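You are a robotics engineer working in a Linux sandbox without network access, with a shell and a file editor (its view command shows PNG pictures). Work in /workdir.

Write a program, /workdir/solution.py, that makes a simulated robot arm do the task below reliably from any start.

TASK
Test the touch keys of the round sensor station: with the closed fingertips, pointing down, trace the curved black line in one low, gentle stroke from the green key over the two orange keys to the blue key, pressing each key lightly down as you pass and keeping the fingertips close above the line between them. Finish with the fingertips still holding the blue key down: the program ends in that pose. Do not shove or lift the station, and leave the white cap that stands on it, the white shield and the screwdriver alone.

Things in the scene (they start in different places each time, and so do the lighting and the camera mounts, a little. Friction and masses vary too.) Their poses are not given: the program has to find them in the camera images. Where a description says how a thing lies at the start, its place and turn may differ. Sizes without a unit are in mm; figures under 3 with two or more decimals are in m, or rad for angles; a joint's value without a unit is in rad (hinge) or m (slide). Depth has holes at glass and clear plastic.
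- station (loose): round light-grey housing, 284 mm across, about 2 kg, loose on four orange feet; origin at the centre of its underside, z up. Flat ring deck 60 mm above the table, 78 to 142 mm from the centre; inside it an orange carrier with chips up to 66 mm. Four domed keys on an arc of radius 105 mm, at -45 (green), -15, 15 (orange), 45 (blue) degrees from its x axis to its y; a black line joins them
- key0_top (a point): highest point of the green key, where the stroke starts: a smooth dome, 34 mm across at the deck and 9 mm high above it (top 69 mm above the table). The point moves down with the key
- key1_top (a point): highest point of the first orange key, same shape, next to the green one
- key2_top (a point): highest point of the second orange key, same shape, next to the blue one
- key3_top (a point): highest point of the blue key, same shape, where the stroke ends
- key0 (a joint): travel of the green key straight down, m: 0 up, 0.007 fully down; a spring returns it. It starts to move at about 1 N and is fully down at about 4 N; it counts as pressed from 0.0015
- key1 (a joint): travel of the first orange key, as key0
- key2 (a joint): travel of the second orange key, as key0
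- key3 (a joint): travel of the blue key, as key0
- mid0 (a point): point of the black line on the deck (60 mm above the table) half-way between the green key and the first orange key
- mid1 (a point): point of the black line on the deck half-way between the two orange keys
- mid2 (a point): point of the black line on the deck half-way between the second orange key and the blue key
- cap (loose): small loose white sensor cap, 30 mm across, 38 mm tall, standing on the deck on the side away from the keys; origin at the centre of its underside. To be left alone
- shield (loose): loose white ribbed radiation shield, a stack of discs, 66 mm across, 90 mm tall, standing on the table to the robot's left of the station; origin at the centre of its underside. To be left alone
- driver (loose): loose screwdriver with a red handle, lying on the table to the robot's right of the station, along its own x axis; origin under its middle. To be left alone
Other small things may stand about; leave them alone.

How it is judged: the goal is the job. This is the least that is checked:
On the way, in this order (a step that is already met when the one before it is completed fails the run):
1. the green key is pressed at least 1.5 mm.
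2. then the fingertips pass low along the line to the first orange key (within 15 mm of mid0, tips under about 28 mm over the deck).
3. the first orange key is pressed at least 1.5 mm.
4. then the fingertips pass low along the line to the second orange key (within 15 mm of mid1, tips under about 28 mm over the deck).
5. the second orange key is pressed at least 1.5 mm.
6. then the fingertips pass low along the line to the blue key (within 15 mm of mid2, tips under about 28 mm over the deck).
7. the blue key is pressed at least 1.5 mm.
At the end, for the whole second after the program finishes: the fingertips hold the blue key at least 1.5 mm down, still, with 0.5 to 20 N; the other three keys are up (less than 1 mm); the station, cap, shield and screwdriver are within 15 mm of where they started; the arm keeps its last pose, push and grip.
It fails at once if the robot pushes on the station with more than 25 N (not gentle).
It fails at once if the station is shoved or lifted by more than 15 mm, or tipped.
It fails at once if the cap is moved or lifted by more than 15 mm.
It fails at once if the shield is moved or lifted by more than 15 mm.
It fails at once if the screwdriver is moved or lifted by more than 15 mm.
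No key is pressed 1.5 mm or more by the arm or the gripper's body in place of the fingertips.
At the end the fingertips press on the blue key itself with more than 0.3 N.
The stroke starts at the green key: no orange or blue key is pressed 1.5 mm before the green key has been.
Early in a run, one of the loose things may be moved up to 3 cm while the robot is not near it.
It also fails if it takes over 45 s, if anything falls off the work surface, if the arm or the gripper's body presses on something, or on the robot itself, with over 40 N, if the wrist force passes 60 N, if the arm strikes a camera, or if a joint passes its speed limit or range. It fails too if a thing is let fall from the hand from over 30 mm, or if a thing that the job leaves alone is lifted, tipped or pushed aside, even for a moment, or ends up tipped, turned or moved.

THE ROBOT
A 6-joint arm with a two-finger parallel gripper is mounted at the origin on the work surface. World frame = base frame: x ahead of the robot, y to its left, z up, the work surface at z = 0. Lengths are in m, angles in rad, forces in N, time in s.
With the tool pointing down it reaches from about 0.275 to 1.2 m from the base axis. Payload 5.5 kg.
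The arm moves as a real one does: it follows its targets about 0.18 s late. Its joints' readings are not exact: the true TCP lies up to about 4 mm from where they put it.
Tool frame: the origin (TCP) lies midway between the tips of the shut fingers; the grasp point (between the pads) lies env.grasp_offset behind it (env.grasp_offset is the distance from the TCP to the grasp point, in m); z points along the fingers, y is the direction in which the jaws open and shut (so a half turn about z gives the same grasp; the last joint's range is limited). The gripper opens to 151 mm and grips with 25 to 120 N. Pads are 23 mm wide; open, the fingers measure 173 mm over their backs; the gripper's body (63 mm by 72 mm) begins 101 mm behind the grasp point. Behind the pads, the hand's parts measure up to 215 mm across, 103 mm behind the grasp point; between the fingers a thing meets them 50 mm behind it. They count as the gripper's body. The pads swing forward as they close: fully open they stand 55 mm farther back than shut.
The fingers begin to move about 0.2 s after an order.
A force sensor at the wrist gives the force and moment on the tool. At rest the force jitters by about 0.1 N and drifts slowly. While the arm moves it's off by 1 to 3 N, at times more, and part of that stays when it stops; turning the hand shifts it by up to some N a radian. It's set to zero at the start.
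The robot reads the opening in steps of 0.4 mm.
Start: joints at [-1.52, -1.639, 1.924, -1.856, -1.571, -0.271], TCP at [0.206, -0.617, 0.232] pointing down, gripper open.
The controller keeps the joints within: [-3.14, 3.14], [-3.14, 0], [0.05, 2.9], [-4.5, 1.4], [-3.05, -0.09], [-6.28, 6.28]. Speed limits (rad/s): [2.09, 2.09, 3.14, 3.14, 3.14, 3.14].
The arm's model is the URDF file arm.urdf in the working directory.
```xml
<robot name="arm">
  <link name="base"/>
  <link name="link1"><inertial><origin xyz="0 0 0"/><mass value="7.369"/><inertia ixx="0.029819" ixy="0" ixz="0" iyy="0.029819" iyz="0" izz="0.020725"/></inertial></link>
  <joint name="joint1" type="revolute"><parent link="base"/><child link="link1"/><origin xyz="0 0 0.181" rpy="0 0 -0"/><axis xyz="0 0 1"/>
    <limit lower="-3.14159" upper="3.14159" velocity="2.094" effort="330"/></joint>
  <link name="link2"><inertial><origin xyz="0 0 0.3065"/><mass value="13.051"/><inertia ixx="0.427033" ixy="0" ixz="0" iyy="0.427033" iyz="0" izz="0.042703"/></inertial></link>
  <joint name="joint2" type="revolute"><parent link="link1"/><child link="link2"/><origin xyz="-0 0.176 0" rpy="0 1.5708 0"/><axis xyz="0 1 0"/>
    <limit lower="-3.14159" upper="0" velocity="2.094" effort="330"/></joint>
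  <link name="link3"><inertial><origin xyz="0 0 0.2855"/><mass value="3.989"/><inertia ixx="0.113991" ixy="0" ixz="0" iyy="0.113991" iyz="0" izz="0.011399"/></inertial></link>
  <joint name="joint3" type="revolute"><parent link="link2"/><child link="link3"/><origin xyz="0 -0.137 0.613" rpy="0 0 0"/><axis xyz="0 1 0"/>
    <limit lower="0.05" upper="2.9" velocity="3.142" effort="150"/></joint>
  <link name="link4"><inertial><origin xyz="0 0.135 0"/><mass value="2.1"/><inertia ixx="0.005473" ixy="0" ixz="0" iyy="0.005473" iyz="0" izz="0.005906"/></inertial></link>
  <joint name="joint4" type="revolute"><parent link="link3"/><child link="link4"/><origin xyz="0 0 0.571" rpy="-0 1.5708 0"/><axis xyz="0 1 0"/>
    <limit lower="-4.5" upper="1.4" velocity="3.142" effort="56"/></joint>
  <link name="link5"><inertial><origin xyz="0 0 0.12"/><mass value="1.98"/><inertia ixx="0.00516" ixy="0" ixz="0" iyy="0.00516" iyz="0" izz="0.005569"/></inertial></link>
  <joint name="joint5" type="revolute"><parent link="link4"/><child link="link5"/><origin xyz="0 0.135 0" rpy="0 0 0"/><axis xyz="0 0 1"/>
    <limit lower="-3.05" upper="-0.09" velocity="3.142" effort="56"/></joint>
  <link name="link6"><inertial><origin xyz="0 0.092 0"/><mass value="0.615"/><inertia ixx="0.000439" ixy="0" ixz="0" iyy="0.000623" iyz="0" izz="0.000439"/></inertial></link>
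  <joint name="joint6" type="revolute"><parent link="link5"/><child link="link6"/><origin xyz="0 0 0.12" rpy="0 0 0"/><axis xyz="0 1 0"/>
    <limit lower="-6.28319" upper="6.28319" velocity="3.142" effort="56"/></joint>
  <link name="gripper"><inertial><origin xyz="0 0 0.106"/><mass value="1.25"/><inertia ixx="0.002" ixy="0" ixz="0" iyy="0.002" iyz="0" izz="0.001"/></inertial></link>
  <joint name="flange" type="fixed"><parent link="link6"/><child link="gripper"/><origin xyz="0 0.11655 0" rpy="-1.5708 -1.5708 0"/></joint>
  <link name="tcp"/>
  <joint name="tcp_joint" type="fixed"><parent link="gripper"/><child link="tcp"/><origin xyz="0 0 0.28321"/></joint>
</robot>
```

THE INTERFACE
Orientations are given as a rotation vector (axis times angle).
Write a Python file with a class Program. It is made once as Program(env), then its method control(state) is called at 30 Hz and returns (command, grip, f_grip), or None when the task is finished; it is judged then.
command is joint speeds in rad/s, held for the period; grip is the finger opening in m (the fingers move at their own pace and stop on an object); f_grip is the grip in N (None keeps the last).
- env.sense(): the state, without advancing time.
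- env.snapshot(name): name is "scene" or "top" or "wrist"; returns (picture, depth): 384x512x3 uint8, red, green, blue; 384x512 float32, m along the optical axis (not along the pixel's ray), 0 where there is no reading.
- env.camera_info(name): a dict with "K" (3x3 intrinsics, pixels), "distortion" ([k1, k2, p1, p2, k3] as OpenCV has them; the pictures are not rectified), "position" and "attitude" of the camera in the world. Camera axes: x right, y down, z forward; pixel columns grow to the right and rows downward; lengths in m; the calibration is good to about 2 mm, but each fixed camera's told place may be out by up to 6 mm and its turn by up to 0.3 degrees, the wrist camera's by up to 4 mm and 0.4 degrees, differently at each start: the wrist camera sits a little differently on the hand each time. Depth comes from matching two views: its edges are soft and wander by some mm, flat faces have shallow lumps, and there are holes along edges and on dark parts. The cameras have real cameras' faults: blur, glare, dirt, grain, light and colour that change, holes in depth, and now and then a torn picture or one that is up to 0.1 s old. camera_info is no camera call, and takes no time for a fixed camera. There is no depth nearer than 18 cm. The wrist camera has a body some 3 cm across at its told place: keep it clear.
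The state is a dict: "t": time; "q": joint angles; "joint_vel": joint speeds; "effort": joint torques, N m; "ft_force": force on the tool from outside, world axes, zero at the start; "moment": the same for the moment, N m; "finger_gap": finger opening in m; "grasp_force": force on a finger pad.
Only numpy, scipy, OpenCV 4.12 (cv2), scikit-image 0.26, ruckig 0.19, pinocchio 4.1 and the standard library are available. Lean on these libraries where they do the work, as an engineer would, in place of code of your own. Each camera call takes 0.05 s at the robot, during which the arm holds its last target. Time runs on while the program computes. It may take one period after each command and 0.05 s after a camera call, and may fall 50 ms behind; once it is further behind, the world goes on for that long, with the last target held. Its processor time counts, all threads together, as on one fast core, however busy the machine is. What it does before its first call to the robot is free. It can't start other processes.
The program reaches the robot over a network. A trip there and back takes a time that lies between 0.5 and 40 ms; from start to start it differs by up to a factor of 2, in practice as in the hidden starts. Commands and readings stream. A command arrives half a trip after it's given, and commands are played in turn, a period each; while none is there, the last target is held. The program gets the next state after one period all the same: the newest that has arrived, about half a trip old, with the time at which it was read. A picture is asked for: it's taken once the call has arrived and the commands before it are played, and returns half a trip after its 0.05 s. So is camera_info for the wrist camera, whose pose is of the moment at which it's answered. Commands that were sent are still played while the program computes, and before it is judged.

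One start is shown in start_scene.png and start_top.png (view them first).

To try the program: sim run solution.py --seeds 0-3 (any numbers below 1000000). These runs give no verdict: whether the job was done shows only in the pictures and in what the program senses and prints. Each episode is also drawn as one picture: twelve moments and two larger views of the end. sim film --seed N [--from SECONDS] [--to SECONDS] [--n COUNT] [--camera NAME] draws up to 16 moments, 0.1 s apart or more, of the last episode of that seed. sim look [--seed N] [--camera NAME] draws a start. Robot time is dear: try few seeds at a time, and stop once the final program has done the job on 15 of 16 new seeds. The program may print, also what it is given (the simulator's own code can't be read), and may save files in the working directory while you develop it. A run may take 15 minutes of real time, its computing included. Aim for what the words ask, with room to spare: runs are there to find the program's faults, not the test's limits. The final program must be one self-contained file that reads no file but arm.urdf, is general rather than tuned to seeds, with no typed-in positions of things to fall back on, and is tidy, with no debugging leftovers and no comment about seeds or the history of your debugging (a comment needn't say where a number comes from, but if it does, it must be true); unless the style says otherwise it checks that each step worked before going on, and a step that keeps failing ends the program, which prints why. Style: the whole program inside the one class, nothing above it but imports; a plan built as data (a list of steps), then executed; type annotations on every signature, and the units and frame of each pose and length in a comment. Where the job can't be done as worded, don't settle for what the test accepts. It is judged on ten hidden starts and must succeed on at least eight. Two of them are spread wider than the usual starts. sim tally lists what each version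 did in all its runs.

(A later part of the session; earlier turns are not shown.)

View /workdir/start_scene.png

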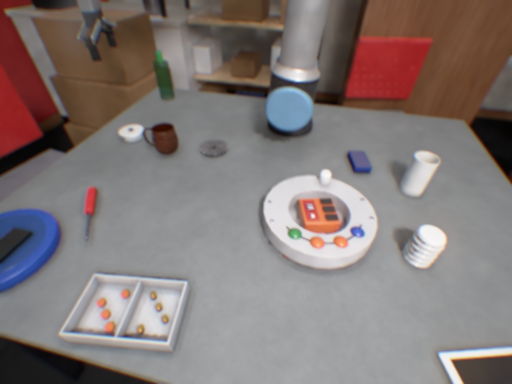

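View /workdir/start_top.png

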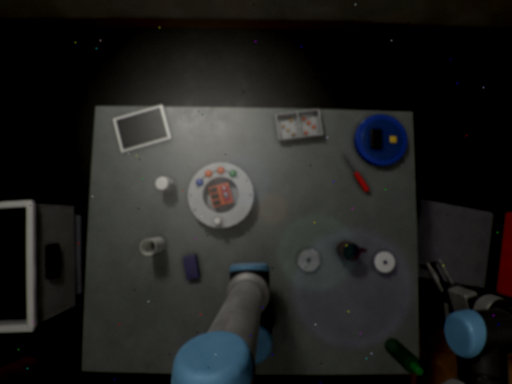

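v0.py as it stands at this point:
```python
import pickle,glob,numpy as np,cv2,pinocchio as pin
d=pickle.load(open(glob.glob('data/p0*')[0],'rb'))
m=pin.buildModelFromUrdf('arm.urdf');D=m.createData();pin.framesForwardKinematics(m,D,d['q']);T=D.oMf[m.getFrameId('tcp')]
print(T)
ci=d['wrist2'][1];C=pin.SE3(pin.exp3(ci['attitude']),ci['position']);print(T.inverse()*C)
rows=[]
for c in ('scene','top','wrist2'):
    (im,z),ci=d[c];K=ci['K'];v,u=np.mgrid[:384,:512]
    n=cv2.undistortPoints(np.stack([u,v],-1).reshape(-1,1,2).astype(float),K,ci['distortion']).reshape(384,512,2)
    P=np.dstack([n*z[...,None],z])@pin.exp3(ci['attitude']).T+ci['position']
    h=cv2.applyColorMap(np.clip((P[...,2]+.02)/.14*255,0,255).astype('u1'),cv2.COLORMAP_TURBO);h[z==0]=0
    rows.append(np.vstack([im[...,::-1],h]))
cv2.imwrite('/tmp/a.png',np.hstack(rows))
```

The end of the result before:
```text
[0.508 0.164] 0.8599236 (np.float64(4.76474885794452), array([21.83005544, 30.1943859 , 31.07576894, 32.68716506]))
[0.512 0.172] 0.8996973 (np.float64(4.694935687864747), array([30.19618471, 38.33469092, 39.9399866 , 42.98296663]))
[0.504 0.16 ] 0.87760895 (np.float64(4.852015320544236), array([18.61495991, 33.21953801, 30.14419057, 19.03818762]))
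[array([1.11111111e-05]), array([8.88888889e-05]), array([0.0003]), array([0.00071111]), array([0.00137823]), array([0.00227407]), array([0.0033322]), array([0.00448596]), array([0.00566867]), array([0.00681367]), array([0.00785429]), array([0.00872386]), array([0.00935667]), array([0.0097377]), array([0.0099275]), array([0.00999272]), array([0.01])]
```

```bash
cd /workdir; sim run probe1.py --seeds 1-3
```

```text
seed 1: ran (22.09 s, 0.08 s of it while the program computed)
  peaks (forces smoothed over 0.04 s; joint_speed as a share of its limit): {'wrist_N': 28.09, 'joint_speed': 0.63}
  printed:
    [0.512 0.164] 0.86186206 272.0 [23.46358326 30.87890551 31.34776047 33.92652938]
    [0.516 0.164] 0.60821134 272.0 [24.66788585 28.53237449 25.95703784 26.20833501] 0.061313119149558615
    [0.512 0.16 ] 0.78208834 271.0 [27.5550998  33.78536243 32.35220961 33.47444122] 0.06072341183075908
seed 2: ran (23.87 s, 0.09 s of it while the program computed)
  peaks (forces smoothed over 0.04 s; joint_speed as a share of its limit): {'wrist_N': 30.96, 'joint_speed': 0.63}
  printed:
    [ 0.48 -0.08] 0.84549093 32.0 [27.12497519 37.71573096 36.64829035 35.88072518]
    [ 0.484 -0.08 ] 0.8031917 34.0 [19.65989952 30.00108857 28.18351222 28.10683473] 0.06337551105551037
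    [ 0.484 -0.088] 0.59769785 35.0 [24.2384672  34.79466151 32.35287309 30.14987313] 0.06399249808734395
seed 3: ran (23.37 s, 0.09 s of it while the program computed)
  peaks (forces smoothed over 0.04 s; joint_speed as a share of its limit): {'wrist_N': 30.27, 'joint_speed': 0.63}
  printed:
    [ 0.492 -0.18 ] 0.8638978 7.0 [40.06933926 36.23318073 34.91723575 31.88061817]
    [ 0.496 -0.18 ] 0.7754914 8.0 [28.83319103 28.87673055 28.08143345 23.23246709] 0.06173153125895989
    [ 0.496 -0.18 ] 0.58697605 9.0 [31.16731219 33.5866483  30.08074346 24.63243653] 0.0623623577777499
seed 1 drawn, picture: /workdir/pics/film_4_1.png
seed 2 drawn, picture: /workdir/pics/film_4_2.png
seed 3 drawn, picture: /workdir/pics/film_4_3.png
3 run
```

```bash
cd /workdir; cat > v1.py <<'E'
import pickle,glob,numpy as np,cv2
import matplotlib; matplotlib.use('Agg'); import matplotlib.pyplot as plt
fs=sorted(glob.glob('data/p1*'))[-3:]
fig,ax=plt.subplots(3,3,figsize=(20,13));rows=[]
for i,f in enumerate(fs):
    D=pickle.load(open(f,'rb'));L=D['L'];t=L[:,0]
    print(D['key'])
    ax[i,0].plot(t,L[:,7:10]);ax[i,0].set_ylim(-4,8);ax[i,0].grid()
    m=L[:,3]<0.095
    ax[i,1].plot(t[m],(L[m,3]-D['key'][2])*1e3,t[m],(L[m,6]-D['key'][2])*1e3,t[m],(L[m,1:3]-L[m,4:6])*1e3);ax[i,1].grid()
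    ax[i,2].plot((L[m,3]-D['key'][2])*1e3,L[m,9],'.-');ax[i,2].set_ylim(-3,8);ax[i,2].set_xlim(-5,22);ax[i,2].grid()
    rows.append(np.hstack([v['picture'][...,::-1] for v in D['w']+D['p'][:1]]))
plt.tight_layout();plt.savefig('/tmp/b.png',dpi=90);cv2.imwrite('/tmp/a.png',np.vstack(rows))
E
python3 v1.py
```

```text
Traceback (most recent call last):
  File "/workdir/v1.py", line 2, in <module>
    import matplotlib; matplotlib.use('Agg'); import matplotlib.pyplot as plt
    ^^^^^^^^^^^^^^^^^
ModuleNotFoundError: No module named 'matplotlib'
```

```bash
cd /workdir; cat > plot.py <<'E'
import numpy as np,cv2
C=[(200,0,0),(0,150,0),(0,0,220),(0,140,220),(150,0,150),(100,100,100)]
def plot(series,xl,yl,xs,ys,w=660,h=400):
    im=np.full((h,w,3),255,'u1')
    X=lambda x:(30+(np.asarray(x)-xl[0])/(xl[1]-xl[0])*(w-35)).astype(int);Y=lambda y:(h-18-(np.asarray(y)-yl[0])/(yl[1]-yl[0])*(h-24)).astype(int)
    for x in np.arange(np.ceil(xl[0]/xs)*xs,xl[1],xs): cv2.line(im,(int(X(x)),0),(int(X(x)),h-18),(225,)*3);cv2.putText(im,'%g'%x,(int(X(x))-6,h-4),0,.35,(0,0,0))
    for y in np.arange(np.ceil(yl[0]/ys)*ys,yl[1],ys): cv2.line(im,(30,int(Y(y))),(w,int(Y(y))),(225,)*3);cv2.putText(im,'%g'%y,(2,int(Y(y))+3),0,.35,(0,0,0))
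    for (x,y),c in zip(series,C): cv2.polylines(im,[np.c_[X(x),Y(y)].astype(np.int32)],False,c,1,cv2.LINE_AA)
    return im
E
cat > v1.py <<'E'
import pickle,glob,numpy as np,cv2
from plot import plot
fs=sorted(glob.glob('data/p1*'))[-3:]
rows=[];P=[]
for i,f in enumerate(fs):
    D=pickle.load(open(f,'rb'));L=D['L'];t=L[:,0];k=D['key'][2]
    m=L[:,3]<0.095
    P.append(np.hstack([plot([(t,L[:,7+j]) for j in range(3)],(0,t[-1]),(-4,8),2,1),
      plot([(t[m],(L[m,3]-k)*1e3),(t[m],(L[m,6]-k)*1e3),(t[m],(L[m,1]-L[m,4])*1e3),(t[m],(L[m,2]-L[m,5])*1e3)],(t[m][0],t[-1]),(-5,22),1,2),
      plot([((L[m,3]-k)*1e3,L[m,9])],(-5,22),(-3,8),2,1)]))
    rows.append(np.hstack([v['picture'][...,::-1] for v in D['w']+D['p'][:1]]))
cv2.imwrite('/tmp/b.png',np.vstack(P));cv2.imwrite('/tmp/a.png',np.vstack(rows))
E
python3 v1.py
```

View /tmp/a.png

View /tmp/b.png

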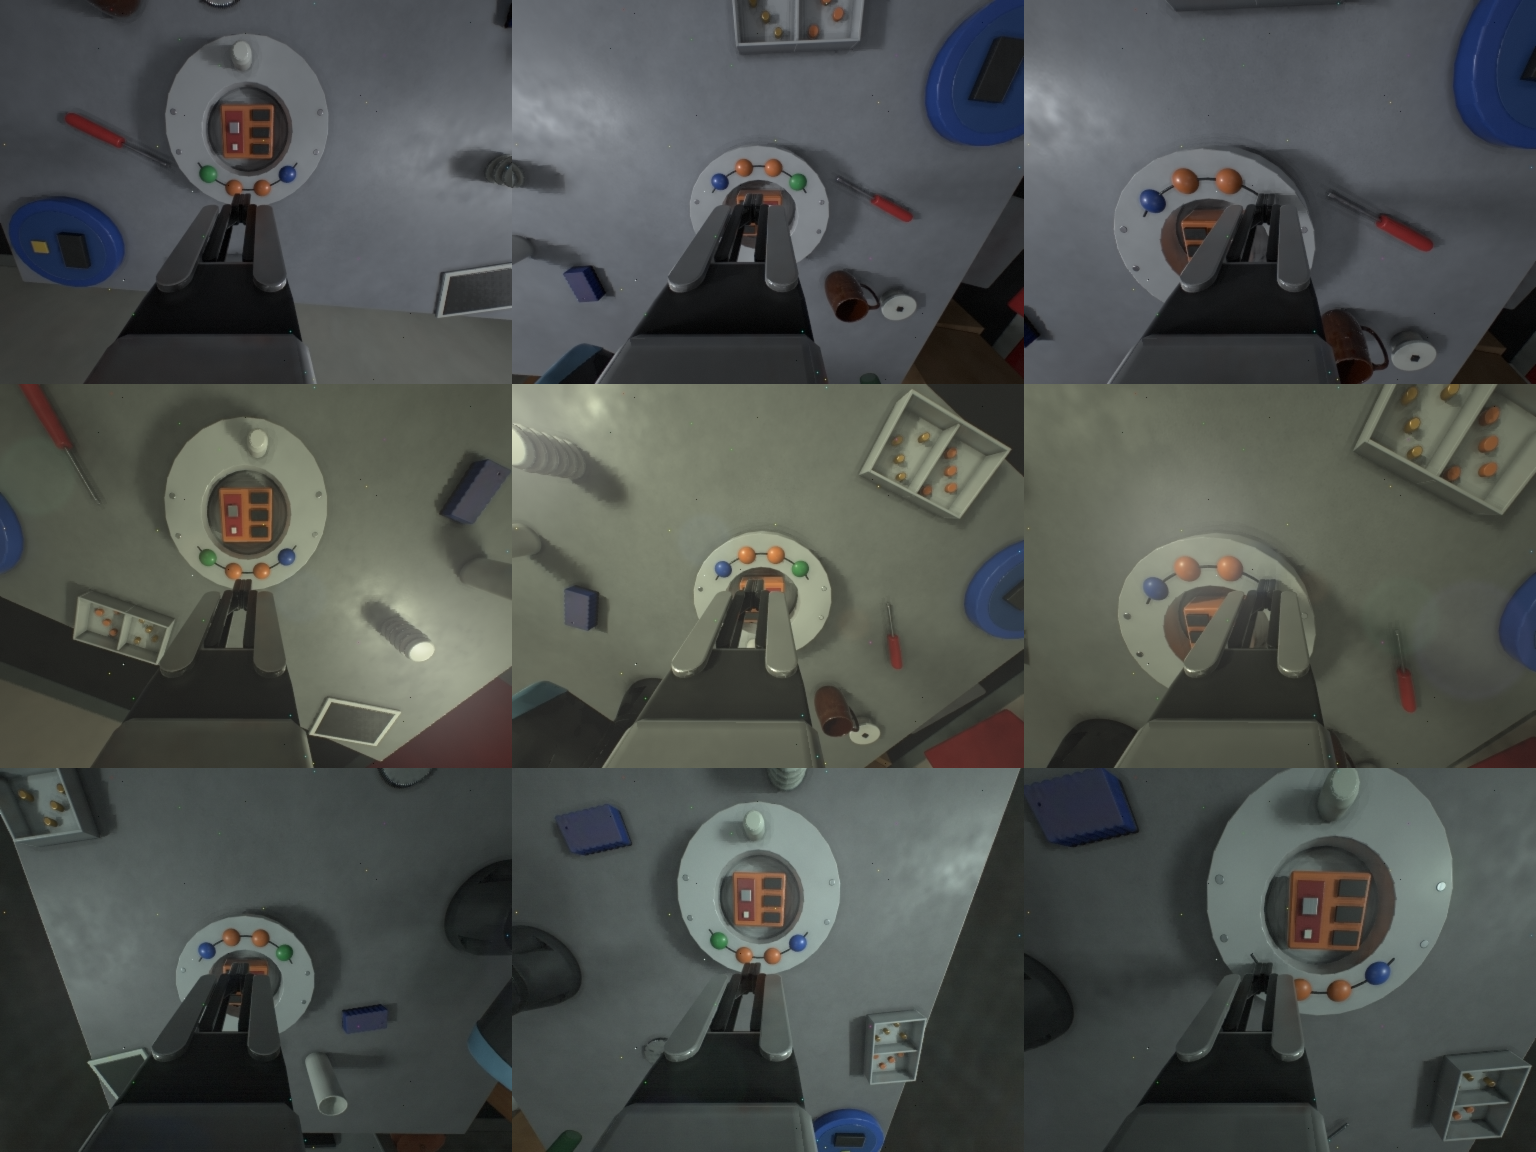

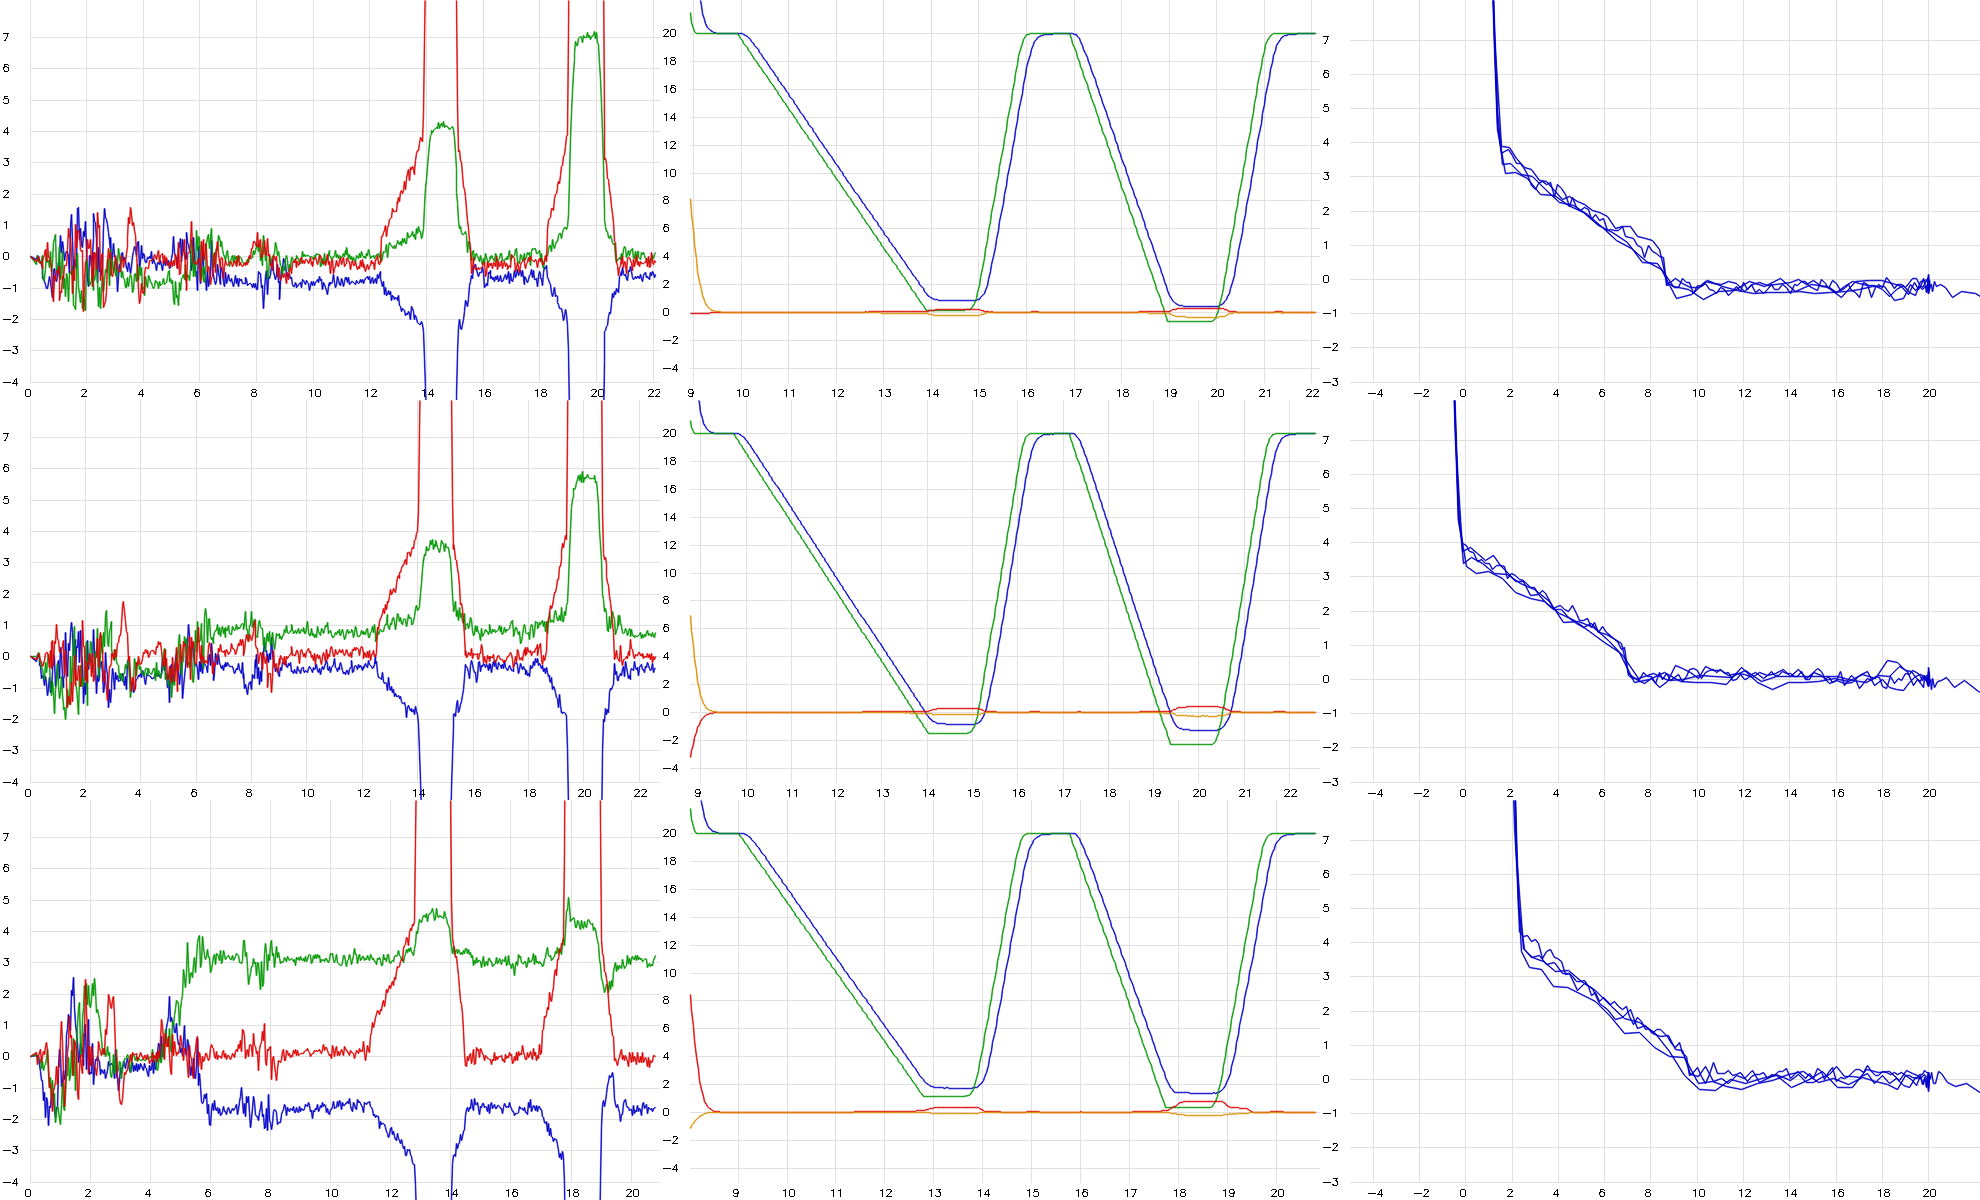

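```bash
cd /workdir; cat > solution.py <<'E'
from collections.abc import Callable, Generator, Iterable
from typing import Any, NamedTuple

import cv2
import numpy as np
import pinocchio as pin
import ruckig
from scipy import ndimage


class Program:
    """Traces the station's four keys, green to blue, and ends holding the blue one down.

    The fixed cameras find the station, the wrist camera measures its keys, and a touch on the
    green key gives their height. The fingertips then follow the line, dipping onto each key.

    Units are m, rad, N and s. Positions are in the world (base) frame unless noted. A step is a
    generator of joint targets, one per control period, that raises RuntimeError when it fails.
    """

    Motion = Generator[np.ndarray, None, None]

    class Step(NamedTuple):
        name: str
        action: Callable[..., Iterable[np.ndarray]]
        args: tuple = ()
        tries: int = 3

    class View(NamedTuple):
        camera: dict  # calibration and world pose, as env.camera_info gives them
        picture: np.ndarray  # RGB
        cloud: np.ndarray  # (n, 3) depth points, m, world

    class Station(NamedTuple):
        centre: np.ndarray  # (x, y), m, world
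        turn: float  # rad, from the world's x axis to the station's
        deck_z: float  # m, world

    PERIOD = 1 / 30  # s
    SETTLE = 0.45  # s for the arm to catch up with its target
    GRIP_FORCE = 40.0  # N
    SHUT_GAP = 0.002  # m, largest finger opening that counts as shut
    JOINT_SPEEDS = (1.2, 1.2, 1.2, 1.5, 1.5, 2.0)  # rad/s

    # The station, in its own frame.
    DECK_Z = 0.060  # m above the table
    DECK_INNER, DECK_OUTER = 0.078, 0.142  # m from the centre
    KEY_ARC = 0.105  # m from the centre
    KEY_RADIUS = 0.017  # m
    KEY_HEIGHT = 0.009  # m above the deck
    KEY_ANGLES = np.radians([-45, -15, 15, 45])  # rad from the x axis
    KEY_HUES = np.radians([145, 50, 50, -70])  # rad in the Lab a-b plane: green, orange, orange, blue

    # Looking.
    TRANSIT_Z = 0.28  # m, world height of the TCP on reaching the station
    LOOK_Z = 0.19  # m, world height of the TCP for the wrist pictures
    MIN_RING_SCORE = 0.35  # 1 is a whole ring at deck height with nothing around it
    MIN_CHROMA = 5.0  # Lab units by which a key must differ from the deck
    FIT_TOLERANCE = 0.003  # m, a seen key against the station's layout
    VIEW_TOLERANCE = 0.015  # m, a key in one wrist view against the other

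    # Touching.
    APPROACH_GAP = 0.010  # m above the key tops while only the camera has measured them
    GLIDE_GAP = 0.003  # m above the key tops between keys
    SEARCH_DEPTH = 0.008  # m below the expected key top at which a touch gives up
    PRESS_DEPTH = 0.004  # m of key travel, about midway between "pressed" and the end stop
    TOUCH_SPEED = 0.005  # m/s
    GLIDE_TIME = 2.2  # s from one key to the next
    TOUCH_FORCE = 1.0  # N at which a key starts to move
    PRESSED_FORCES = (1.9, 3.6)  # N from the key's spring at about 2 and 6 mm of travel
    FORCE_LIMIT = 8.0  # N, more than a key's spring can give

    def __init__(self, env: Any) -> None:
        cv2.setNumThreads(1)
        self.env = env
        self.model = pin.buildModelFromUrdf("arm.urdf")
        self.data = self.model.createData()
        self.tcp_frame = self.model.getFrameId("tcp")
        self.state: dict = {}
        self.target = np.zeros(6)  # rad, joint target last sent
        self.station = self.Station(np.zeros(2), 0.0, self.DECK_Z)  # set by find_station
        self.yaw = 0.0  # rad, from the world's x axis to the tool's
        self.key_top = 0.0  # m, world height of the TCP when it just touches a key
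        self.free_force = np.zeros(3)  # N, world axes: the wrist reading without contact
        self.plan = [
            self.Step("find the station", self.find_station),
            self.Step("move over the keys", self.move_over_keys),
            self.Step("measure the keys", self.measure_keys),
            self.Step("lower to the green key", self.lower_to_key, (0,)),
            self.Step("press the green key", self.feel_key, (0, self.APPROACH_GAP)),
            self.Step("trace to the first orange key", self.glide_to_key, (1,), tries=1),
            self.Step("press the first orange key", self.confirm_key, (1,)),
            self.Step("trace to the second orange key", self.glide_to_key, (2,), tries=1),
            self.Step("press the second orange key", self.confirm_key, (2,)),
            self.Step("trace to the blue key", self.glide_to_key, (3,), tries=1),
            self.Step("press the blue key", self.confirm_key, (3,)),
            self.Step("hold the blue key", self.confirm_key, (3,)),
        ]
        self.targets = self.execute()

    def control(self, state: dict) -> tuple[np.ndarray, float, float] | None:
        self.state = state
        target = next(self.targets, None)
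        if target is None:
            return None
        speeds = (target - self.target) / self.PERIOD
        self.target = target
        return speeds, 0.0, self.GRIP_FORCE

    def execute(self) -> Motion:
        """Runs the plan; a step that fails on all its tries ends the program."""
        self.target = np.array(self.state["q"])
        for step in self.plan:
            for attempt in range(1, step.tries + 1):
                try:
                    yield from step.action(*step.args)
                    break
                except RuntimeError as reason:
                    print(f"'{step.name}' failed, try {attempt} of {step.tries}: {reason}")
            else:
                print(f"Stopped: could not {step.name}.")
                return
        print("Done: all four keys pressed, holding the blue key.")

    # ---- Steps ----

    def find_station(self) -> Motion:
        yield from self.hold(self.PERIOD)
        self.station = self.locate([self.capture("top"), self.capture("scene")])

    def move_over_keys(self) -> Motion:
        yield from self.swing_over_keys(self.TRANSIT_Z, np.pi)
        if self.state["finger_gap"] > self.SHUT_GAP:
            yield from self.hold(1.0)
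            raise RuntimeError("the fingers are not shut")

    def measure_keys(self) -> Motion:
        """Averages two wrist views half a turn apart, which cancels the camera's sideways error."""
        seen = []
        for extra_turn in (np.pi, 0.0):
            yield from self.swing_over_keys(self.LOOK_Z, extra_turn)
            yield from self.hold(self.SETTLE)
            view = self.capture("wrist")
            self.station = self.locate([view])
            seen.append(self.fit_keys(view, self.station))
        first, second = (self.on_line(station, self.KEY_ANGLES) for station in seen)  # m, world
        if np.linalg.norm(first - second, axis=1).max() > self.VIEW_TOLERANCE:
            raise RuntimeError("the station moved between the two views")
        self.station = self.fit_layout((first + second) / 2, (seen[0].deck_z + seen[1].deck_z) / 2)
        self.key_top = self.station.deck_z + self.KEY_HEIGHT

    def lower_to_key(self, key: int) -> Motion:
        yield from self.zero_force()
        goal = self.over_key(key, self.APPROACH_GAP)  # m, world
        yield from self.follow(self.line_to(goal + [0.0, 0.0, 0.04], 0.2))
        yield from self.follow(self.line_to(goal, 0.06))
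        yield from self.hold(self.SETTLE)
        if np.linalg.norm(self.tcp() - goal) > 0.002:
            raise RuntimeError("the fingertips did not arrive over the key")

    def feel_key(self, key: int, gap: float = GLIDE_GAP) -> Motion:
        """Comes down from `gap` (m above the key) until the key is felt, then presses it."""
        yield from self.follow(self.line_to(self.over_key(key, gap), 0.02))
        yield from self.hold(self.SETTLE / 2)
        yield from self.zero_force()
        heights, pushes = [self.tcp()[2]], [0.0]  # m, world; N
        for target in self.follow(self.line_to(self.over_key(key, -self.SEARCH_DEPTH), self.TOUCH_SPEED)):
            yield target
            heights.append(self.tcp()[2])
            pushes.append(self.contact_force()[2])
            if np.mean(pushes[-3:]) > self.TOUCH_FORCE:
                break
        else:
            raise RuntimeError("no key felt under the fingertips")
        self.key_top = heights[np.flatnonzero(np.array(pushes) < self.TOUCH_FORCE / 2)[-1]]
        yield from self.follow(self.line_to(self.over_key(key, -self.PRESS_DEPTH), self.TOUCH_SPEED))
        if not (yield from self.key_is_down()):
            raise RuntimeError("the force is not that of a key pressed part-way")

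    def glide_to_key(self, key: int) -> Motion:
        """Eases off the previous key, follows the arc just above the key tops and dips onto `key`."""
        phase = np.linspace(0.0, 1.0, round(self.GLIDE_TIME / self.PERIOD) + 1)[1:]
        angles = np.interp(self.ease(phase), [0.0, 1.0], self.KEY_ANGLES[key - 1 : key + 1])
        lift = self.ease(np.minimum(phase, 1.0 - phase) / 0.3)
        heights = self.key_top - self.PRESS_DEPTH + lift * (self.PRESS_DEPTH + self.GLIDE_GAP)  # m, world
        free_readings = []
        for target in self.follow(np.c_[self.on_line(self.station, angles), heights]):
            yield target
            if self.tcp()[2] > self.key_top + self.GLIDE_GAP / 2:
                free_readings.append(self.state["ft_force"])
        if not free_readings:
            raise RuntimeError("the fingertips did not come off the previous key")
        self.free_force = np.median(free_readings, axis=0)

    def confirm_key(self, key: int) -> Motion:
        """Checks that the key under the fingertips is down, and feels for it anew if it is not."""
        if not (yield from self.key_is_down()):
            yield from self.feel_key(key)

    # ---- Force ----

    def contact_force(self) -> np.ndarray:
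        """Force on the fingertips, N, world axes."""
        return self.state["ft_force"] - self.free_force

    def mean_force(self) -> Generator[np.ndarray, None, np.ndarray]:
        """Holds still for a moment and returns the mean wrist reading, N, world axes."""
        readings = []
        for target in self.hold(0.2):
            yield target
            readings.append(self.state["ft_force"])
        return np.mean(readings, axis=0)

    def zero_force(self) -> Motion:
        self.free_force = yield from self.mean_force()

    def key_is_down(self) -> Generator[np.ndarray, None, bool]:
        yield from self.hold(self.SETTLE / 2)
        push = (yield from self.mean_force())[2] - self.free_force[2]
        return self.PRESSED_FORCES[0] < push < self.PRESSED_FORCES[1]

    # ---- Motion ----

    def hold(self, seconds: float) -> Motion:
        for _ in range(round(seconds / self.PERIOD)):
            yield self.target

    def follow(self, path: np.ndarray) -> Motion:
        """Takes the TCP along `path` (m, world, a point per period); backs off if pushed too hard."""
        for point in path:
            yield self.solve(point, self.yaw, self.target)
            if np.linalg.norm(self.contact_force()) > self.FORCE_LIMIT:
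                for retreat in self.line_to(self.tcp() + [0.0, 0.0, self.APPROACH_GAP], 0.1):
                    yield self.solve(retreat, self.yaw, self.target)
                yield from self.hold(self.SETTLE)
                raise RuntimeError("the fingertips met something stiff")

    def swing_over_keys(self, height: float, extra_turn: float) -> Motion:
        """Joint move to `height` (m, world) over the line's middle, with the jaws along the line.

        The wrist camera ends on the side away from the robot, turned on by `extra_turn` (rad).
        """
        spot = self.on_line(self.station, 0.0)  # m, world
        bearing = np.arctan2(spot[1], spot[0])
        self.yaw = bearing + self.wrap(2 * (self.station.turn - bearing)) / 2 + extra_turn
        now = self.pose(self.target)
        swing = bearing - np.arctan2(now.translation[1], now.translation[0])
        spin = swing + np.arctan2(now.rotation[1, 0], now.rotation[0, 0]) - self.yaw
        guess = self.target + [swing, 0.0, 0.0, 0.0, 0.0, 0.0]
        guess[5] = self.wrap(guess[5] + spin)
        goal = self.solve(np.r_[spot, height], self.yaw, guess)
        yield from self.profile(self.target, goal, self.JOINT_SPEEDS, 0.6)

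    def line_to(self, goal: np.ndarray, speed: float) -> np.ndarray:
        """Straight TCP path from the present target to `goal` (m, world) at `speed` (m/s per axis)."""
        return self.profile(self.pose(self.target).translation, goal, (speed,) * 3, max(0.1, 3.0 * speed))

    def profile(self, start: np.ndarray, goal: np.ndarray, speeds: tuple, ramp: float) -> np.ndarray:
        """Jerk-limited rest-to-rest move, a point per period, at full speed after about `ramp` (s)."""
        move = ruckig.InputParameter(len(start))
        move.current_position, move.target_position = list(start), list(goal)
        move.max_velocity = list(speeds)
        move.max_acceleration = [speed / ramp for speed in speeds]
        move.max_jerk = [4 * speed / ramp**2 for speed in speeds]
        move.synchronization = ruckig.Synchronization.Phase
        trajectory = ruckig.Trajectory(len(start))
        ruckig.Ruckig(len(start)).calculate(move, trajectory)
        times = np.arange(1, trajectory.duration // self.PERIOD + 2) * self.PERIOD
        return np.array([trajectory.at_time(min(t, trajectory.duration))[0] for t in times])

    def pose(self, joints: np.ndarray) -> pin.SE3:
        """The tool frame in the world (m) for `joints` (rad)."""
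        pin.framesForwardKinematics(self.model, self.data, joints)
        return self.data.oMf[self.tcp_frame].copy()

    def tcp(self) -> np.ndarray:
        """Where the joint readings put the TCP, m, world."""
        return self.pose(self.state["q"]).translation.copy()

    def solve(self, position: np.ndarray, yaw: float, joints: np.ndarray) -> np.ndarray:
        """Joints near `joints` with the TCP at `position` (m, world), pointing down at `yaw` (rad)."""
        rotation = pin.rpy.rpyToMatrix(np.pi, 0.0, yaw)
        for _ in range(60):
            pose = self.pose(joints)
            error = np.r_[position - pose.translation, pin.log3(rotation @ pose.rotation.T)]
            if np.linalg.norm(error) < 1e-6:
                if np.all((joints > self.model.lowerPositionLimit) & (joints < self.model.upperPositionLimit)):
                    return joints
                break
            jacobian = pin.computeFrameJacobian(
                self.model, self.data, joints, self.tcp_frame, pin.LOCAL_WORLD_ALIGNED
            )
            change = np.linalg.lstsq(jacobian, error, rcond=None)[0]
            joints = joints + change * min(1.0, 0.3 / np.abs(change).max())
        raise RuntimeError(f"{np.round(position, 3)} is out of reach")

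    # ---- Vision ----

    def capture(self, name: str) -> View:
        """The median of three frames, which drops a torn one. The arm must be at rest."""
        pictures, depths = zip(*(self.env.snapshot(name) for _ in range(3)))
        camera = self.env.camera_info(name)
        picture, depth = np.median(pictures, axis=0).astype(np.uint8), np.median(depths, axis=0)
        rows, columns = np.nonzero(depth > 0)
        if not len(rows):
            raise RuntimeError(f"the {name} camera gives no depth")
        pixels = np.c_[columns, rows].astype(np.float32)[:, None]
        rays = cv2.undistortPoints(pixels, camera["K"], camera["distortion"])[:, 0]
        points = np.c_[rays, np.ones(len(rays))] * depth[rows, columns, None]  # m, camera frame
        cloud = points @ pin.exp3(camera["attitude"]).T + camera["position"]
        return self.View(camera, cv2.medianBlur(picture, 3), cloud)

    def locate(self, views: list[View]) -> Station:
        """The station to within some mm: its place from depth, its turn from the keys' colours."""
        cloud = np.vstack([view.cloud for view in views])
        cloud = cloud[cloud[:, 2] < 2 * self.DECK_Z]
        on_deck = np.abs(cloud[:, 2] - self.DECK_Z) < 0.016
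        centre = self.find_ring(cloud[:, :2], on_deck)
        near_arc = np.abs(np.linalg.norm(cloud[:, :2] - centre, axis=1) - self.KEY_ARC) < 0.025
        deck_z = float(np.median(cloud[on_deck & near_arc, 2]))
        return self.Station(centre, self.find_turn(views, centre, deck_z), deck_z)

    def find_ring(self, points: np.ndarray, on_deck: np.ndarray) -> np.ndarray:
        """Centre (m, world) of the ring that best fits those `points` (m, world) at deck height."""
        cell, reach = 0.004, 1.2  # m: cell size and half-width of a map about the robot's base
        grid = {"bins": round(2 * reach / cell), "range": [(-reach, reach)] * 2}
        seen, level = (
            cv2.blur(np.histogram2d(*part.T, **grid)[0].astype(np.float32), (3, 3))
            for part in (points, points[on_deck])
        )
        radius = np.hypot(*np.mgrid[-42:43, -42:43]) * cell  # m from the template's middle
        deck = (radius > self.DECK_INNER) & (radius < self.DECK_OUTER)
        around = (radius > self.DECK_OUTER + cell) & (radius < self.DECK_OUTER + 6 * cell)
        score = cv2.filter2D(level / np.maximum(seen, 0.01), -1, deck / deck.sum() - around / around.sum())
        if score.max() < self.MIN_RING_SCORE:
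            raise RuntimeError("no ring deck in the depth pictures")
        return (np.array(np.unravel_index(score.argmax(), score.shape)) + 0.5) * cell - reach

    def find_turn(self, views: list[View], centre: np.ndarray, deck_z: float) -> float:
        """The turn (rad) at which the colours round `centre` (m, world) match the four keys."""
        angles = np.radians(np.arange(360))
        radii = self.KEY_ARC + np.linspace(-0.012, 0.012, 9)  # m from the centre
        band = centre + self.direction(angles)[:, None] * radii[:, None]  # m, world
        chroma = np.mean([self.chroma(view, band, deck_z).mean(axis=1) for view in views], axis=0)
        chroma = ndimage.uniform_filter1d(chroma, 11, axis=0, mode="wrap")
        match = np.array([
            np.roll(chroma @ self.direction(hue), -round(np.degrees(angle)))
            for angle, hue in zip(self.KEY_ANGLES, self.KEY_HUES)
        ])
        best = np.sqrt(np.maximum(match, 0.0)).sum(axis=0).argmax()
        if np.median(match[:, best]) < self.MIN_CHROMA:
            raise RuntimeError("no coloured keys on the deck")
        return float(angles[best])

    def fit_keys(self, view: View, rough: Station) -> Station:
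        """Refines `rough` from the outlines of the four keys in a wrist view."""
        cell, half = 0.001, 30  # m per cell and cells to each side of a patch about a key
        offsets = np.stack(np.meshgrid(*[np.arange(-half, half + 1) * cell] * 2), axis=-1)  # m, world axes
        distance = np.linalg.norm(offsets, axis=-1)
        keys = []  # m, world
        for expected, hue in zip(self.on_line(rough, self.KEY_ANGLES), self.KEY_HUES):
            match = self.chroma(view, expected + offsets, rough.deck_z) @ self.direction(hue)
            strength = np.percentile(match[distance < self.KEY_RADIUS], 75)
            mask = (match > 0.4 * strength) & (distance < half * cell)
            outlines = cv2.findContours(mask.astype(np.uint8), cv2.RETR_EXTERNAL, cv2.CHAIN_APPROX_NONE)[0]
            if strength < self.MIN_CHROMA or not outlines:
                raise RuntimeError("a key does not show its colour")
            blob = cv2.moments(cv2.convexHull(max(outlines, key=cv2.contourArea)))
            if not 0.5 < blob["m00"] * cell**2 / (np.pi * self.KEY_RADIUS**2) < 1.6:
                raise RuntimeError("a key's outline has the wrong size")
            keys.append(expected + (np.array([blob["m10"], blob["m01"]]) / blob["m00"] - half) * cell)
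        station = self.fit_layout(np.array(keys), rough.deck_z)
        if np.linalg.norm(self.on_line(station, self.KEY_ANGLES) - keys, axis=1).max() > self.FIT_TOLERANCE:
            raise RuntimeError("the keys seen do not fit the station's layout")
        return station

    def chroma(self, view: View, grid: np.ndarray, height: float) -> np.ndarray:
        """Lab (a, b), less its median, at the (x, y) of `grid` on the level `height` (m, world)."""
        camera = view.camera
        points = np.c_[grid.reshape(-1, 2), np.full(grid.size // 2, height)]
        points = (points - camera["position"]) @ pin.exp3(camera["attitude"])  # m, camera frame
        pixels = cv2.projectPoints(points, np.zeros(3), np.zeros(3), camera["K"], camera["distortion"])[0]
        patch = cv2.remap(view.picture, pixels.reshape(grid.shape).astype(np.float32), None, cv2.INTER_LINEAR)
        chroma = cv2.cvtColor(patch.astype(np.float32) / 255, cv2.COLOR_RGB2Lab)[..., 1:]
        return chroma - np.median(chroma, axis=(0, 1))

    # ---- Geometry ----

    def fit_layout(self, keys: np.ndarray, deck_z: float) -> Station:
        """Least-squares station pose for the four `keys` (x, y) and `deck_z` (m, world)."""
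        seen = keys @ [1.0, 1.0j]
        layout = self.KEY_ARC * np.exp(1j * self.KEY_ANGLES)  # m, station frame
        turn = float(np.angle(np.vdot(layout - layout.mean(), seen - seen.mean())))
        centre = seen.mean() - layout.mean() * np.exp(1j * turn)
        return self.Station(np.array([centre.real, centre.imag]), turn, deck_z)

    def on_line(self, station: Station, angles: np.ndarray | float) -> np.ndarray:
        """(x, y) of the black line, m, world, at `angles` (rad from the station's x axis)."""
        return station.centre + self.KEY_ARC * self.direction(station.turn + angles)

    def over_key(self, key: int, gap: float) -> np.ndarray:
        """The point (m, world) that lies `gap` (m) above the top of an unpressed key."""
        return np.r_[self.on_line(self.station, self.KEY_ANGLES[key]), self.key_top + gap]

    @staticmethod
    def direction(angles: np.ndarray | float) -> np.ndarray:
        return np.stack([np.cos(angles), np.sin(angles)], axis=-1)

    @staticmethod
    def wrap(angle: float) -> float:
        return (angle + np.pi) % (2 * np.pi) - np.pi

    @staticmethod
    def ease(phase: np.ndarray) -> np.ndarray:
        """Minimum-jerk rise from 0 to 1 as `phase` goes from 0 to 1."""
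        phase = np.clip(phase, 0.0, 1.0)
        return phase**3 * (10 - 15 * phase + 6 * phase**2)
E
cat > logwrap.py <<'E'

_Base = Program
import pickle, time
class Program(_Base):
    def __init__(self, env):
        self.D = {'views': [], 'fits': [], 'loc': []}; self.L = []
        super().__init__(env)
    def capture(self, n):
        v = super().capture(n); self.D['views'].append((n, v.camera, v.picture, v.cloud.astype('f2'))); return v
    def locate(self, vs):
        s = super().locate(vs); self.D['loc'].append(tuple(s)); return s
    def fit_keys(self, v, r):
        s = super().fit_keys(v, r); self.D['fits'].append(tuple(s)); return s
    def key_is_down(self):
        ok = yield from super().key_is_down()
        self.D.setdefault('push', []).append((self.state['t'], np.mean([l[9] for l in self.L[-5:]]) - self.free_force[2], ok))
        return ok
    def control(self, st):
        r = super().control(st)
        self.L.append(np.r_[st['t'], self.pose(st['q']).translation, self.pose(self.target).translation, st['ft_force'], st['moment'], st['q'], self.target, st['finger_gap']])
        if r is None:
            self.D.update(L=np.array(self.L), station=tuple(self.station), top=self.key_top, end=self.env.snapshot('wrist')[0])
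            s = self.station; f = [self.on_line(self.Station(*a), self.KEY_ANGLES) for a in self.D['fits'][-2:]]
            print('centre', s.centre.round(3), 'turn', round(np.degrees(s.turn)), 'top-cam %.1f' % (1e3*(self.key_top-s.deck_z-.009)), 'viewdiff', (1e3*np.linalg.norm(f[0]-f[-1],axis=1)).round(1) if f else None, 'push', [round(float(p[1]),2) for p in self.D.get('push',[])])
            pickle.dump(self.D, open('data/r_%d_%d.pkl' % (time.time()*1000, abs(s.centre[0])*1e5), 'wb'))
        return r
E
cat > off.py <<'E'
import pickle,glob,numpy as np,cv2,time
from solution import Program
for f in sorted(glob.glob('data/p1*')):
    D=pickle.load(open(f,'rb'));out=[]
    for v in D['fixed']+D['w']:
        class E:
            def camera_info(s,n): return v['info']
            def snapshot(s,n): return v['picture'],v['depth']
        p=Program(E());t=time.time();V=p.capture('x');s=p.locate([V])
        if any(v is w for w in D['w']): s=p.fit_keys(V,s)
        print(s,round(time.time()-t,2))
E
python3 off.py
```

```text
Station(centre=array([ 0.498, -0.182]), turn=0.12217304763960307, deck_z=0.06448073383742359) 0.18
Station(centre=array([ 0.486, -0.182]), turn=0.15707963267948966, deck_z=0.05925178989049165) 0.08
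Station(centre=array([ 0.49861445, -0.1777654 ]), turn=0.12002772798339069, deck_z=0.061609918471727254) 0.08
Station(centre=array([ 0.49745794, -0.17648658]), turn=0.11744124663925411, deck_z=0.06228237119903274) 0.09
Station(centre=array([ 0.486, -0.082]), turn=0.5934119456780721, deck_z=0.07049949994459992) 0.09
Station(centre=array([ 0.47 , -0.082]), turn=0.5585053606381855, deck_z=0.056989656190736926) 0.09
Station(centre=array([ 0.48501524, -0.07803285]), turn=0.5740913172854647, deck_z=0.06330580648042766) 0.09
Station(centre=array([ 0.48193363, -0.08266594]), turn=0.5659851256785738, deck_z=0.06386936277370303) 0.09
Station(centre=array([0.51, 0.17]), turn=4.71238898038469, deck_z=0.05855545330274037) 0.08
Station(centre=array([0.506, 0.162]), turn=4.782202150464463, deck_z=0.05712088404479504) 0.08
Station(centre=array([0.51901002, 0.16261136]), turn=-1.5652368343326255, deck_z=0.06120133365449204) 0.08
Station(centre=array([0.51306852, 0.15742267]), turn=-1.564732442803562, deck_z=0.06069122701107599) 0.08
```

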